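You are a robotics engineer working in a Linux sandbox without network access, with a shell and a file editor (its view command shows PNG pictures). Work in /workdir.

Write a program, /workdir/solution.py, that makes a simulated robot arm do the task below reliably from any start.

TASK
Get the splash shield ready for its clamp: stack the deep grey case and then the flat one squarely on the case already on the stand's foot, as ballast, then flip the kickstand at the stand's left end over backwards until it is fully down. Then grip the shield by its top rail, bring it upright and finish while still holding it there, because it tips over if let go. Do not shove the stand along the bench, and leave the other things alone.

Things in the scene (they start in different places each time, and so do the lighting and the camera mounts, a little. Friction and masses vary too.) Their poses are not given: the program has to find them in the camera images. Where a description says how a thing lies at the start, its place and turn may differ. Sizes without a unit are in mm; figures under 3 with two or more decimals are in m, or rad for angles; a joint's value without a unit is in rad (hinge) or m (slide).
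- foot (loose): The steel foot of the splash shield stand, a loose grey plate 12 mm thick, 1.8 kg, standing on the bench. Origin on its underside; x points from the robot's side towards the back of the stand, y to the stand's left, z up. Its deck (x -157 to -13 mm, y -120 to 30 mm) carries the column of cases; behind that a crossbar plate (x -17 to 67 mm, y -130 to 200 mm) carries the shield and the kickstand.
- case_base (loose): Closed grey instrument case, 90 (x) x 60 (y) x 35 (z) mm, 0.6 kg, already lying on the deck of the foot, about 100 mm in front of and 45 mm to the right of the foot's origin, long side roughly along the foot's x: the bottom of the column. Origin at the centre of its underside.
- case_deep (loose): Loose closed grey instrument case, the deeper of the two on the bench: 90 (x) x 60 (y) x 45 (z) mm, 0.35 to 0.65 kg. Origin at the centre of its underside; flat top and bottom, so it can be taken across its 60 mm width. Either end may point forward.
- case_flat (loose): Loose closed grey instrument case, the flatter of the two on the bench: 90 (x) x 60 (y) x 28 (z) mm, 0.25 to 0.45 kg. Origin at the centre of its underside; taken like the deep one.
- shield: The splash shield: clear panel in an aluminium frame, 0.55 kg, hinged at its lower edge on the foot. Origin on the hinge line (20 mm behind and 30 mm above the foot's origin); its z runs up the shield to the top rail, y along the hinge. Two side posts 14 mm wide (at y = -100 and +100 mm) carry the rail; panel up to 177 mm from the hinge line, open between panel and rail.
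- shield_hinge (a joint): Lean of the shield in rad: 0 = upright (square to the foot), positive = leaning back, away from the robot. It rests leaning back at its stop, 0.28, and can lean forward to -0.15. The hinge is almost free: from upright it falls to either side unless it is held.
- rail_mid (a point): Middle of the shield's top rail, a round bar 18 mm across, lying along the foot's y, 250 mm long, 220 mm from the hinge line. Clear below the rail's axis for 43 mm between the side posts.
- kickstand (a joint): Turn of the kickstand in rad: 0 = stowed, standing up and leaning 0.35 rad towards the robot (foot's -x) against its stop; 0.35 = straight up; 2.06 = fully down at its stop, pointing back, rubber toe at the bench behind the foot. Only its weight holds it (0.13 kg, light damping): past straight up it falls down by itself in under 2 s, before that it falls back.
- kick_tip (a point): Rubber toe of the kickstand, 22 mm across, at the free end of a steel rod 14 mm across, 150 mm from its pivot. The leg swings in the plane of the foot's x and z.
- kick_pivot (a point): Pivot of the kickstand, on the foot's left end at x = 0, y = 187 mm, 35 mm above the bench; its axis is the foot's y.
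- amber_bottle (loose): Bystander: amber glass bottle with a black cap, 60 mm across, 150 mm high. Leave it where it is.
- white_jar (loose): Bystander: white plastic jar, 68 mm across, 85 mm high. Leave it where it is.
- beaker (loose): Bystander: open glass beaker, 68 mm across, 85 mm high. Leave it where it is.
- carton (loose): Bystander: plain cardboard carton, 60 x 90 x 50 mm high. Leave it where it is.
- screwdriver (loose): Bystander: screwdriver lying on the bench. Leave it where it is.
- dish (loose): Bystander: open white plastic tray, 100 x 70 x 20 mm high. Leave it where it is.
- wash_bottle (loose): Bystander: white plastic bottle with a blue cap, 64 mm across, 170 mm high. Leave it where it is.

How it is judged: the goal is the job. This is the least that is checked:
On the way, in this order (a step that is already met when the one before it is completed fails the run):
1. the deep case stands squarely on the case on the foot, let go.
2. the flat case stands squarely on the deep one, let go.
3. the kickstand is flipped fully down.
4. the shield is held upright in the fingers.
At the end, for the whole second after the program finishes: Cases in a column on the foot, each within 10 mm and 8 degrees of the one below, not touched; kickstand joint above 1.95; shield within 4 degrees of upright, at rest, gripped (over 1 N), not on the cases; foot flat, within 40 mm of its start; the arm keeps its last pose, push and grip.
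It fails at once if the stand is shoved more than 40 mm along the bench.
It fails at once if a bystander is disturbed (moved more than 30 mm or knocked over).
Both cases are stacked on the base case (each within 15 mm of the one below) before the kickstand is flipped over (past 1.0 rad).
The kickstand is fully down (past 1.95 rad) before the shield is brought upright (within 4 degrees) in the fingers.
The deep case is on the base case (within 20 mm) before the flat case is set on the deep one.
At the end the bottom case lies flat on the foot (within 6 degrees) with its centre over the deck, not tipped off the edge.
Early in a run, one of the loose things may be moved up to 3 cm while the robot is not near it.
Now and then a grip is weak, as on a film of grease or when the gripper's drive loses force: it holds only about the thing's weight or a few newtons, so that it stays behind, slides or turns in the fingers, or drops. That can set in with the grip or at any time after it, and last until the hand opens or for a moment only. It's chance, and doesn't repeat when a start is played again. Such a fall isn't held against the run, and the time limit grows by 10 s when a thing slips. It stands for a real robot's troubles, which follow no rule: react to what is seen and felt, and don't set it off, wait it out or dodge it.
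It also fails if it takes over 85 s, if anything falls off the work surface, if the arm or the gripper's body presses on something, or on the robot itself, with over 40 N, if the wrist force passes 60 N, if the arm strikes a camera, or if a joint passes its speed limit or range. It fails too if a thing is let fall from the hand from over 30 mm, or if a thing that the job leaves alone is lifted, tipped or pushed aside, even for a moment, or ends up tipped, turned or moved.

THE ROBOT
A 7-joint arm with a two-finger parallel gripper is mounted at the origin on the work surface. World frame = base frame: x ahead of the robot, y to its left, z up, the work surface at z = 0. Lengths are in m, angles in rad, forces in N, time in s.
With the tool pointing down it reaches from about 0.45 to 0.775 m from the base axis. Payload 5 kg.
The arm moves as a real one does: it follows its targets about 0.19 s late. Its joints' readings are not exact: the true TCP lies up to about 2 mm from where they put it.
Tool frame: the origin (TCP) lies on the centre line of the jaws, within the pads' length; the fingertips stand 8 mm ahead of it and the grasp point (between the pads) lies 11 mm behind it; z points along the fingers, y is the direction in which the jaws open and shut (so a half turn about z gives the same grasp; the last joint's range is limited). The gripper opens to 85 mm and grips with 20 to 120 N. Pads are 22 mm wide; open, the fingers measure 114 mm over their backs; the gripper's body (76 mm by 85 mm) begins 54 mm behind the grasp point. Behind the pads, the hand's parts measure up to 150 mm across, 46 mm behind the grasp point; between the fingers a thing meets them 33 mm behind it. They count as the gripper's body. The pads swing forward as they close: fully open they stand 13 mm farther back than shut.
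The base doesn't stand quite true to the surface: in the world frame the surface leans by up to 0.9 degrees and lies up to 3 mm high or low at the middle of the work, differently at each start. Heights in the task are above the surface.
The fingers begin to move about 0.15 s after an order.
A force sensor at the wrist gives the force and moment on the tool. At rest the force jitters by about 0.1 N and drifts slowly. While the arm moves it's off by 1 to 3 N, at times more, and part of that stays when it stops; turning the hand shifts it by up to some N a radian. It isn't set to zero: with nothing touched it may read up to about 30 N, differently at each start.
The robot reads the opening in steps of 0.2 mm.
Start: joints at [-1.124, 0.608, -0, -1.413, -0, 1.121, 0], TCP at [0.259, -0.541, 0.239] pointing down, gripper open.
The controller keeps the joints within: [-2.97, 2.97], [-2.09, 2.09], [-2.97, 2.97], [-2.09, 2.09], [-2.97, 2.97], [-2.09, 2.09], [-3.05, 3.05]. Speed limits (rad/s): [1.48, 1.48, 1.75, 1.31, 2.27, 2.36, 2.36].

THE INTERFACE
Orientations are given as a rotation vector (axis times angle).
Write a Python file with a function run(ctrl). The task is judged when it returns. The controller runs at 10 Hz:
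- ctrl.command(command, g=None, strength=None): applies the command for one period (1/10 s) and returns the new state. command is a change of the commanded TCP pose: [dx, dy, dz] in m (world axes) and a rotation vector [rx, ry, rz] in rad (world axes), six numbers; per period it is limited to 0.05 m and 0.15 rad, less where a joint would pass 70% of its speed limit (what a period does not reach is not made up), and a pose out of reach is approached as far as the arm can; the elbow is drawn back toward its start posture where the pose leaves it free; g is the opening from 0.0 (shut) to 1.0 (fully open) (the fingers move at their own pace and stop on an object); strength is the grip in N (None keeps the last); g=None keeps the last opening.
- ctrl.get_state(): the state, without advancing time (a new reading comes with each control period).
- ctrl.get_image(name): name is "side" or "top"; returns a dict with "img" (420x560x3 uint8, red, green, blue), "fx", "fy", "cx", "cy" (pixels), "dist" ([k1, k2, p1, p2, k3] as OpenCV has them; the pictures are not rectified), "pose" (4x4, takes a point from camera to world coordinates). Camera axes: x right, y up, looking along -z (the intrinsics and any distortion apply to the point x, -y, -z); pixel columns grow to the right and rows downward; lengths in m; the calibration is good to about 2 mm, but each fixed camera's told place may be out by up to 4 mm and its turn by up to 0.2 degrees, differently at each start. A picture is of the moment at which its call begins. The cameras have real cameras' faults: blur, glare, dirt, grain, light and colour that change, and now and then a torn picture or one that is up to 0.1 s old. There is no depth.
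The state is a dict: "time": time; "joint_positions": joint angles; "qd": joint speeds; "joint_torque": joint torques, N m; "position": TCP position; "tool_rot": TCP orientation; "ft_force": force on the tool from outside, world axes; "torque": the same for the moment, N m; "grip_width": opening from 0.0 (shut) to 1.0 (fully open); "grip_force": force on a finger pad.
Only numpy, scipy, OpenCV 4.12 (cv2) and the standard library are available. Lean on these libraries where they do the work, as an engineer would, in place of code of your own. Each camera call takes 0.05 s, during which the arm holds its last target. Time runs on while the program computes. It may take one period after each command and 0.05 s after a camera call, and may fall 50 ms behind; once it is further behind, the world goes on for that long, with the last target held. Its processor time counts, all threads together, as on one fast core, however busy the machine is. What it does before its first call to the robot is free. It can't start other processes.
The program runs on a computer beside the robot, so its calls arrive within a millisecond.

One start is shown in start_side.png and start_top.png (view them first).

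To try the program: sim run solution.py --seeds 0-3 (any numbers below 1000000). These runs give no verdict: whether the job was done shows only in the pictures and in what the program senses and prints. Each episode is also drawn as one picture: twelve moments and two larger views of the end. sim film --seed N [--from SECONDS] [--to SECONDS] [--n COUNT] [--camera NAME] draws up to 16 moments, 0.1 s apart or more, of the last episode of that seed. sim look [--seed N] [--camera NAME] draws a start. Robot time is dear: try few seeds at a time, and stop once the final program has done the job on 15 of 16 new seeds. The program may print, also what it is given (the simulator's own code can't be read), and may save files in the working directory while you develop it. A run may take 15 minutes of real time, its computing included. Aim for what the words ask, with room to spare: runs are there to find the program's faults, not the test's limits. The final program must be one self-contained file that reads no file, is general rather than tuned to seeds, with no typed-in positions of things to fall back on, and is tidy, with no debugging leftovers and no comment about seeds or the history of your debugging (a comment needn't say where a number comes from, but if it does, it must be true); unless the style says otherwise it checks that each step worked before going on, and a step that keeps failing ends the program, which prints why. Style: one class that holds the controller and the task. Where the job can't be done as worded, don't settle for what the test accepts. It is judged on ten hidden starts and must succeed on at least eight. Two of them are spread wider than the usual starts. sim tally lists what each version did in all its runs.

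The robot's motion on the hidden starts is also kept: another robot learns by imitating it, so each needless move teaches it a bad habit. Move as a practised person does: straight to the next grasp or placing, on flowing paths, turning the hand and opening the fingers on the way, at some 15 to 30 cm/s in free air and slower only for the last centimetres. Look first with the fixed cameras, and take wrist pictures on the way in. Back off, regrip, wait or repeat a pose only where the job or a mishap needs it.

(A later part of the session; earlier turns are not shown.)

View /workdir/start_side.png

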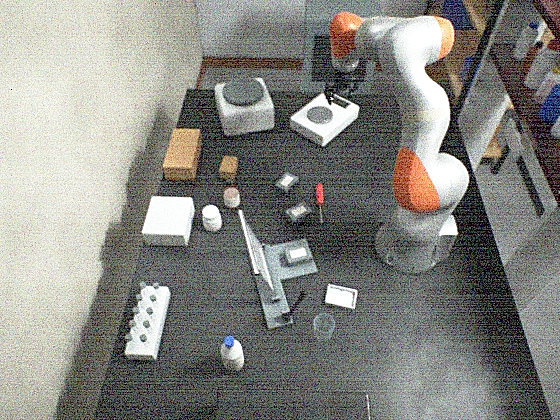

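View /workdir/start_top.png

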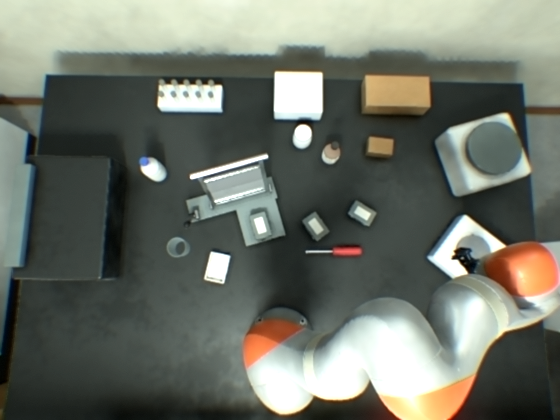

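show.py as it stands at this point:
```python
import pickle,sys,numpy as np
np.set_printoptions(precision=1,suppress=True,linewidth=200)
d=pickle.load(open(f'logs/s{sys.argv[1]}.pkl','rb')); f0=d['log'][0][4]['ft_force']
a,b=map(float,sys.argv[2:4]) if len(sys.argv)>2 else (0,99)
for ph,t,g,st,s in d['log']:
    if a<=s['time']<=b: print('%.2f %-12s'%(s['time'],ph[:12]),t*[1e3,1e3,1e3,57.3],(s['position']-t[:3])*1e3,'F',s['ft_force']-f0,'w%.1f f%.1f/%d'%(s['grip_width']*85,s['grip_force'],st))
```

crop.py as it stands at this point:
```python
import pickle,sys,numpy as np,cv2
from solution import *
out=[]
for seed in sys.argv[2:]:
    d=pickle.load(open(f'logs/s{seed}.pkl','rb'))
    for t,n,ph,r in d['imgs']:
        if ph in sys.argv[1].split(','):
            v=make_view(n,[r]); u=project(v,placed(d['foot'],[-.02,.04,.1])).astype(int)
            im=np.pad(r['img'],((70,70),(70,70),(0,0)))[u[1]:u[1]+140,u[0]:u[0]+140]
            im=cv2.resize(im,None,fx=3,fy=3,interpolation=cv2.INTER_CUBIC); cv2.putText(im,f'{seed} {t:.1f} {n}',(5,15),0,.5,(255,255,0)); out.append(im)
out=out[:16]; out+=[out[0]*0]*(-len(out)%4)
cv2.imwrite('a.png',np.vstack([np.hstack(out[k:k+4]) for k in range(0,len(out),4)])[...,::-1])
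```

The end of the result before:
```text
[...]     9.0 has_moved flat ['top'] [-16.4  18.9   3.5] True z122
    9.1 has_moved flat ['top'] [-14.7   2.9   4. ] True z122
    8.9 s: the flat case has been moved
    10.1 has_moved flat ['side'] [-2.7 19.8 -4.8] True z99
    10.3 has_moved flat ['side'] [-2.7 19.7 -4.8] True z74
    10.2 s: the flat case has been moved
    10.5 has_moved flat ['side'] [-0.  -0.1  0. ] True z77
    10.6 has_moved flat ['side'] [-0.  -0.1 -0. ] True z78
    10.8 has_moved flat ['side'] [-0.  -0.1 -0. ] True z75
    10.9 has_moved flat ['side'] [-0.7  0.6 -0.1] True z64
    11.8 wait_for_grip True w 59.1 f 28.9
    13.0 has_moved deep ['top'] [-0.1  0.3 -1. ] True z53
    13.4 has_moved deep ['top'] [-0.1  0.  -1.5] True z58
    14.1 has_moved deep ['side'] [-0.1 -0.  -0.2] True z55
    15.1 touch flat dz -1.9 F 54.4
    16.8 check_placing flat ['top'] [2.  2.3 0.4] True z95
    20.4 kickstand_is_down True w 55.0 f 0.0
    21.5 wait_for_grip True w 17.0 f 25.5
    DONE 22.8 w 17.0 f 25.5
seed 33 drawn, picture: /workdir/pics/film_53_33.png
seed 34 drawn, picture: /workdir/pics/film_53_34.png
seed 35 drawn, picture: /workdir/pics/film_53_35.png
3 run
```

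```bash
cd /workdir; python3 show.py 34 4.2 4.9; python3 show.py 34 6.4 9; echo;  python3 show.py 35 6.5 7.6; python3 show.py 35 14.4 23; echo; python3 show.py 33 23.3 24.2; python3 crop.py kickstand_is_down,end,check_placing 33 35
```

View /workdir/a.png

```text
4.26 pick         [521.5 -69.4  26.2  -5.2] [-0.   0.1  6. ] F [ 0.1  0.2 -0.9] w75.0 f0.0/25
4.36 pick         [521.5 -69.4  26.2  -5.2] [-0.   0.1  2.3] F [ 0.3  0.1 -0.7] w75.0 f0.0/25
4.46 pick         [521.5 -69.4  29.   -5.2] [-0.   0.  -1.9] F [ 0.   0.3 -0.6] w69.2 f0.0/25
4.56 wait_for_gri [521.5 -69.4  29.   -5.2] [ 0.  -0.  -1.2] F [-1.5  1.4 -4.1] w59.2 f28.5/25
4.66 wait_for_gri [521.5 -69.4  29.   -5.2] [-0.1 -0.  -0.6] F [-0.1  0.3 -3.3] w59.2 f28.5/25
4.76 set_down     [521.5 -69.4  32.5  -5.2] [-0.1  0.  -3.6] F [ 0.2  0.4 -3.9] w59.2 f28.5/25
4.86 set_down     [521.5 -69.4  43.   -5.2] [ -0.2   0.  -11.9] F [-0.3  0.2 -4.6] w59.2 f28.5/25
6.51 set_down     [473.9 140.3 110.2  20.1] [ 0.6 -7.5 20.7] F [ 0.3  1.8 -3. ] w59.2 f28.4/25
6.61 set_down     [473.9 140.3  92.3  20.1] [ 0.4 -3.  27.6] F [ 0.6  1.  -2.3] w59.2 f28.4/25
6.71 set_down     [473.9 140.3  81.3  20.1] [ 0.3 -1.1 24.2] F [-0.1  0.3 -3.2] w59.2 f28.4/25
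6.81 set_down     [473.9 140.3  77.2  20.1] [ 0.1 -0.4 15.1] F [ 0.1  0.8 -4.6] w59.2 f28.4/25
6.91 touch_down   [473.9 140.3  75.4  20.1] [-0.1 -0.1  8.2] F [-0.1  0.6 -5. ] w59.2 f28.4/25
7.01 touch_down   [473.9 140.3  73.6  20.1] [-0.1 -0.   5. ] F [ 0.4  0.4 -3.9] w59.2 f28.4/25
7.11 touch_down   [473.9 140.3  73.   20.1] [-0.1 -0.   2.7] F [ 0.1  0.3 -4. ] w59.2 f28.4/25
7.21 touch_down   [473.9 140.3  72.4  20.1] [-0.  -0.   2.6] F [-18.1  -5.   68.4] w59.2 f36.8/25

6.58 touch_down   [440.5 140.   75.9  30.8] [-0.  -0.1  7.9] F [ 0.5  0.9 -5.6] w59.2 f28.3/25
6.67 touch_down   [440.5 140.   74.1  30.8] [-0.1 -0.1  4.9] F [ 0.5  0.3 -5.5] w59.2 f28.3/25
6.78 touch_down   [440.5 140.   73.5  30.8] [-0.1 -0.   2.7] F [ 0.1  0.8 -5.4] w59.2 f28.3/25
6.88 touch_down   [440.5 140.   72.9  30.8] [-0.1 -0.   1.6] F [ 0.1  0.8 -5.1] w59.2 f28.3/25
6.97 touch_down   [440.5 140.   72.3  30.8] [-0.1 -0.1  1.2] F [ 0.3  0.5 -4.7] w59.2 f28.3/25
7.08 touch_down   [440.5 140.   71.7  30.8] [-0.1 -0.   1.1] F [-3.9 -1.4 15.2] w59.2 f30.8/25
7.17 touch_down   [440.5 140.   73.4  30.8] [-0.  -0.  -0.7] F [-7.3 -2.5 31.6] w59.2 f32.9/25
7.28 release      [440.5 140.   73.4  30.8] [ 0.  -0.  -0.5] F [-1.  -0.1  2.2] w59.2 f29.2/25
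7.38 release      [440.5 140.   73.4  30.8] [ 0.   0.  -0.3] F [0.4 0.8 0.5] w65.0 f0.0/25
7.47 release      [440.5 140.   73.4  30.8] [ 0.   0.  -0.1] F [0.5 0.7 0.4] w75.0 f0.0/25
7.58 pick         [440.5 140.   76.8  30.8] [-0.   0.  -3.2] F [ 0.4  0.6 -0.2] w75.0 f0.0/25
14.47 set_down     [440.8 141.1 111.6  31.6] [ 0.2 -0.9 11.7] F [ 0.3  0.7 -4.3] w59.1 f28.9/25
14.57 touch_down   [440.8 141.1 109.8  31.6] [-0.  -0.3  6.9] F [ 0.1  0.7 -4.6] w59.1 f28.9/25
14.68 touch_down   [440.8 141.1 108.   31.6] [-0.1 -0.1  4.6] F [ 0.   1.  -4.3] w59.1 f28.9/25
14.78 touch_down   [440.8 141.1 107.4  31.6] [-0.1 -0.1  2.6] F [ 0.3  0.6 -4.3] w59.1 f28.9/25
14.88 touch_down   [440.8 141.1 106.8  31.6] [-0.1 -0.1  1.6] F [ 0.5  0.8 -3.9] w59.1 f28.9/25
14.97 touch_down   [440.8 141.1 106.2  31.6] [-0.1  0.   1.5] F [-8.1 -2.4 34.1] w59.2 f33.3/25
15.07 touch_down   [440.8 141.1 108.3  31.6] [-0.   0.  -0.7] F [-13.   -3.7  50.8] w59.2 f35.4/25
15.18 release      [440.8 141.1 108.3  31.6] [ 0.1  0.  -0.5] F [-3.  -0.8 13. ] w59.1 f30.9/25
15.28 release      [440.8 141.1 108.3  31.6] [ 0.   0.  -0.3] F [0.2 0.6 0.1] w65.0 f0.0/25
15.38 release      [440.8 141.1 108.3  31.6] [ 0.   0.  -0.1] F [0.4 0.7 0.5] w75.0 f0.0/25
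15.47 approach_kic [440.8 141.1 111.7  31.6] [-0.   0.  -3.2] F [ 0.3  0.6 -0.1] w75.0 f0.0/25
15.57 approach_kic [440.8 141.1 121.7  31.6] [ -0.1  -0.  -11.3] F [ 0.7  0.8 -0.7] w75.0 f0.0/25
15.68 approach_kic [440.8 141.1 138.5  31.6] [ -0.   -0.  -21.9] F [ 0.3  0.6 -1.4] w75.0 f0.0/25
15.78 approach_kic [440.8 141.1 161.8  31.6] [  0.1  -0.1 -33.5] F [ 0.   1.  -1.5] w75.0 f0.0/25
15.88 approach_kic [439.8 142.6 183.9  32.3] [  1.3  -1.6 -37.9] F [0.7 0.9 0.2] w75.0 f0.0/25
15.97 approach_kic [436.  148.4 199.7  34.7] [  4.7  -6.3 -33.5] F [1.4 0.1 0.9] w75.0 f0.0/25
16.07 approach_kic [429.6 158.3 210.9  38.8] [  8.9 -12.7 -26.3] F [ 0.8 -0.3  0.6] w69.2 f0.0/25
16.18 approach_kic [420.  173.  217.9  45. ] [ 13.9 -20.4 -18.6] F [0.5 0.4 1.3] w55.0 f0.0/25
16.27 approach_kic [409.6 189.  220.   51.7] [ 17.2 -25.3 -10.3] F [0.3 0.8 1.2] w39.8 f0.0/25
16.38 approach_kic [399.1 205.1 219.6  58.4] [ 18.6 -27.5  -3.9] F [0.5 0.4 0.8] w24.4 f0.0/25
16.48 approach_kic [388.7 221.2 218.2  65.1] [ 19.2 -28.4  -0.1] F [-0.2  0.9  0.7] w9.4 f0.0/25
16.57 approach_kic [378.2 237.2 215.9  71.9] [ 19.4 -28.7   2.4] F [-0.5  1.7  0.6] w0.0 f0.0/25
16.68 approach_kic [367.8 253.3 212.5  78.6] [ 19.5 -28.8   4.5] F [0.3 1.2 0.6] w0.0 f0.0/25
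16.77 approach_kic [357.3 269.3 208.2  85.3] [ 19.5 -28.9   6.4] F [0.1 0.1 1. ] w0.0 f0.0/25
16.93 approach_kic [346.9 285.4 202.8  92.1] [ 16.  -23.9   7.1] F [0.4 0.5 0.4] w0.0 f0.0/25
17.02 approach_kic [336.8 301.7 196.5  98.8] [ 17.7 -27.1   9.5] F [0.6 0.7 0.1] w0.0 f0.0/25
17.12 approach_kic [328.9 318.9 189.  105.5] [ 16.4 -29.5  11.9] F [-0.   0.4  0.4] w0.0 f0.0/25
17.23 approach_kic [326.2 334.7 180.9 111. ] [ 10.7 -29.3  13.6] F [-1.2  0.9  0.1] w0.0 f0.0/25
17.32 approach_kic [329.6 345.5 173.8 114. ] [  1.7 -24.3  13.5] F [-1.5  1.4 -0.4] w0.0 f0.0/25
17.43 approach_kic [338.6 352.7 167.2 114.9] [ -8.2 -18.1  12.8] F [-1.6  2.   0.4] w0.0 f0.0/25
17.52 flip_kicksta [349.6 357.8 167.3 114.9] [-15.2 -13.    6.2] F [-1.   1.1 -0.8] w0.0 f0.0/25
17.62 flip_kicksta [360.7 363.  167.4 114.9] [-18.3 -10.7   2.4] F [-0.1  0.8 -0.9] w0.0 f0.0/25
17.73 flip_kicksta [371.8 368.1 167.5 114.9] [-19.5  -9.7   0.9] F [-0.1  0.5 -0.1] w0.0 f0.0/25
17.82 flip_kicksta [382.9 373.3 167.6 114.9] [-20.   -9.4   0.3] F [-0.5  0.8  0.1] w0.0 f0.0/25
17.93 flip_kicksta [394.  378.4 167.6 114.9] [-20.1  -9.3   0.1] F [-1.   1.   0.8] w-0.0 f0.3/25
18.02 flip_kicksta [405.1 383.6 167.7 114.9] [-20.1  -9.2  -0. ] F [-0.8  1.   0.2] w-0.0 f0.3/25
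18.12 flip_kicksta [416.2 388.7 167.8 114.9] [-20.1  -9.2  -0.1] F [-0.5  1.   0.3] w-0.0 f0.2/25
18.23 flip_kicksta [427.2 393.9 167.9 114.9] [-20.1  -9.2  -0.1] F [-0.6  0.4 -0.1] w-0.0 f0.1/25
18.32 flip_kicksta [438.3 399.  168.  114.9] [-20.1  -9.2  -0.1] F [-0.2  1.   0.2] w-0.0 f0.1/25
18.43 flip_kicksta [450.6 404.7 168.1 114.9] [-21.3  -9.7  -0.1] F [ 0.1  0.8 -0.1] w-0.0 f0.1/25
18.52 flip_kicksta [458.8 408.5 168.1 114.9] [-18.   -8.2  -0.1] F [0.3 0.3 0.1] w5.9 f0.1/25
18.62 flip_kicksta [462.1 410.1 169.8 114.9] [-11.5  -5.3  -1.6] F [ 0.8  1.  -0. ] w20.7 f0.0/25
18.73 flip_kicksta [464.2 411.  178.9 114.9] [-7.  -3.3 -9.6] F [ 0.4  1.1 -0.8] w35.5 f0.0/25
18.82 flip_kicksta [465.3 411.5 194.8 114.9] [ -4.1  -2.  -20.3] F [ 0.2  0.4 -0.9] w50.4 f0.0/25
18.93 flip_kicksta [465.5 411.7 217.1 114.9] [ -1.9  -1.  -31.8] F [ 0.4  0.8 -1.1] w55.0 f0.0/25
19.02 flip_kicksta [465.5 411.7 243.2 114.9] [ -0.5  -0.4 -40.9] F [ 0.4  1.6 -1.1] w55.0 f0.0/25
19.12 flip_kicksta [465.5 411.7 263.8 114.9] [  0.2  -0.  -40. ] F [-0.3  1.9  0.2] w55.0 f0.0/25
19.23 flip_kicksta [465.5 411.7 278.1 114.9] [  0.5   0.2 -32.6] F [-0.2  1.4  0.8] w55.0 f0.0/25
19.32 flip_kicksta [466.7 410.2 287.  114.9] [ -0.6   1.6 -23.5] F [-0.   1.3  0.8] w55.0 f0.0/25
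19.43 flip_kicksta [472.3 402.7 294.7 114.9] [ -5.6   8.  -17.8] F [-0.9  1.5  0.9] w55.0 f0.0/25
19.52 flip_kicksta [483.  388.7 300.4 114.9] [-13.1  17.7 -13.6] F [-0.8  2.1  0.6] w55.0 f0.0/25
19.62 flip_kicksta [497.9 369.1 303.9 114.9] [-20.9  28.   -9.5] F [-1.4  2.1  0.4] w55.0 f0.0/25
19.73 flip_kicksta [514.2 347.7 305.3 114.9] [-25.8  34.7  -5.6] F [-0.7  1.8  0.7] w55.0 f0.0/25
19.82 flip_kicksta [530.5 326.3 305.4 114.9] [-27.9  37.7  -2.5] F [-0.1  1.9  0.5] w55.0 f0.0/25
19.93 flip_kicksta [546.7 304.9 304.3 114.9] [-28.6  38.8   0.2] F [-0.3  1.4  0.4] w55.0 f0.0/25
20.02 flip_kicksta [562.1 284.8 301.2 114.9] [-27.9  38.    3.2] F [ 0.4  1.  -0.2] w55.0 f0.0/25
20.12 flip_kicksta [573.4 270.  295.9 114.9] [-23.8  32.5   6.8] F [0.1 0.  0.5] w55.0 f0.0/25
20.23 flip_kicksta [579.9 261.4 288.8 114.9] [-17.   23.4  10.3] F [ 1.2 -0.4  1.2] w55.0 f0.0/25
20.32 flip_kicksta [581.8 258.9 280.5 114.9] [-9.3 13.  13.1] F [ 0.4 -0.5  1.1] w55.0 f0.0/25
20.52 raise_shield [581.8 258.9 270.8 114.9] [-1.4  2.  11.7] F [0.  0.4 0.6] w55.0 f0.0/25
20.62 raise_shield [581.8 258.9 256.8 114.9] [-0.5  0.8 19.4] F [-0.1  0.7  1.2] w55.0 f0.0/25
20.73 raise_shield [581.8 258.9 245.  114.9] [-0.   0.4 21.1] F [0.2 0.8 0.6] w55.0 f0.0/25
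20.82 raise_shield [581.8 258.9 237.9 114.9] [ 0.   0.2 16.9] F [ 0.2  1.1 -0.1] w55.0 f0.0/25
20.93 raise_shield [581.8 258.9 235.5 114.9] [ 0.   0.1 10. ] F [-0.5  0.6 -0.8] w55.0 f0.0/25
21.02 wait_for_gri [581.8 258.9 235.5 114.9] [-0.   0.   4.3] F [-0.2  0.7 -0.3] w55.0 f0.0/25
21.12 wait_for_gri [581.8 258.9 235.5 114.9] [-0.  -0.   1.6] F [ 0.2  0.8 -0.3] w49.2 f0.0/25
21.23 wait_for_gri [581.8 258.9 235.5 114.9] [-0.   0.   0.6] F [-0.3  0.7  0. ] w34.4 f0.0/25
21.32 wait_for_gri [581.8 258.9 235.5 114.9] [0.1 0.1 0.3] F [1.1 1.3 0.9] w19.4 f0.6/25
21.43 wait_for_gri [581.8 258.9 235.5 114.9] [0.2 0.1 0.3] F [1.6 1.2 4.2] w17.0 f25.5/25
21.52 wait_for_gri [581.8 258.9 235.5 114.9] [0.2 0.1 0.3] F [1.6 1.2 4.6] w17.0 f25.5/25
21.62 swing_shield [581.8 258.9 235.5 114.9] [0.3 0.1 0.3] F [1.7 1.4 4.5] w17.0 f25.5/25
21.73 swing_shield [579.4 257.7 236.2 114.9] [ 2.6  1.2 -0.4] F [2.5 1.4 4.8] w17.0 f25.6/25
21.82 swing_shield [572.1 254.3 238.  114.9] [ 8.4  3.9 -1.8] F [3.  1.8 4.3] w17.0 f25.5/25
21.93 swing_shield [563.2 250.1 239.8 114.9] [13.2  6.1 -2.6] F [3.4 1.6 2.9] w17.0 f25.4/25
22.02 swing_shield [553.5 245.7 241.2 114.9] [16.2  7.5 -2.4] F [3.9 1.7 4.2] w17.0 f25.2/25
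22.12 swing_shield [544.5 241.4 242.1 114.9] [16.8  7.8 -1.8] F [3.6 0.9 2.9] w17.0 f25.6/25
22.23 swing_shield [537.  238.  242.4 114.9] [15.5  7.1 -0.9] F [ 3.   0.  -0.8] w17.0 f25.0/25
22.32 swing_shield [532.2 235.7 242.5 114.9] [12.1  5.5 -0.3] F [2.  0.2 6.1] w17.0 f26.0/25
22.43 swing_shield [530.5 235.  242.5 114.9] [7.4 3.3 0.1] F [1.9 0.3 2.2] w17.0 f25.4/25
22.52 raise_shield [530.5 235.  242.5 114.9] [3.4 1.5 0.2] F [1.8 0.1 1.7] w17.0 f25.4/25
22.62 raise_shield [530.5 235.  242.5 114.9] [1.5 0.6 0.3] F [2.3 0.  4.3] w17.0 f25.6/25
22.73 raise_shield [530.5 235.  242.5 114.9] [0.8 0.3 0.3] F [2.3 0.4 4.2] w17.0 f25.5/25
22.82 raise_shield [530.5 235.  242.5 114.9] [0.5 0.1 0.2] F [2.  0.1 3.2] w17.0 f25.5/25

23.37 set_down     [452.3 156.  110.9  13.6] [ 0.   0.  12.2] F [-0.4  0.2 -3.4] w59.1 f28.1/25
23.47 touch_down   [452.3 156.  109.1  13.6] [-0.1 -0.   7. ] F [-0.2 -0.1 -3.6] w59.1 f28.1/25
23.57 touch_down   [452.3 156.  107.3  13.6] [-0.1 -0.   4.7] F [-0.1  0.4 -3. ] w59.1 f28.1/25
23.67 touch_down   [452.3 156.  106.7  13.6] [-0.1 -0.   2.6] F [-0.1  0.1 -3.4] w59.1 f28.1/25
23.77 touch_down   [452.3 156.  106.1  13.6] [-0.1 -0.   1.9] F [-9.3 -3.2 38.6] w59.1 f32.7/25
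23.87 touch_down   [452.3 156.  108.6  13.6] [ 0.1  0.  -0.7] F [-13.6  -4.6  54.6] w59.1 f34.7/25
23.97 release      [452.3 156.  108.6  13.6] [ 0.1  0.  -0.5] F [-3.3 -1.2 13.3] w59.1 f30.0/25
24.07 release      [452.3 156.  108.6  13.6] [-0.   0.  -0.3] F [-0.2  0.2 -0.5] w64.8 f0.0/25
24.17 release      [452.3 156.  108.6  13.6] [-0.   0.  -0.1] F [-0.  -0.1  0. ] w75.0 f0.0/25
```

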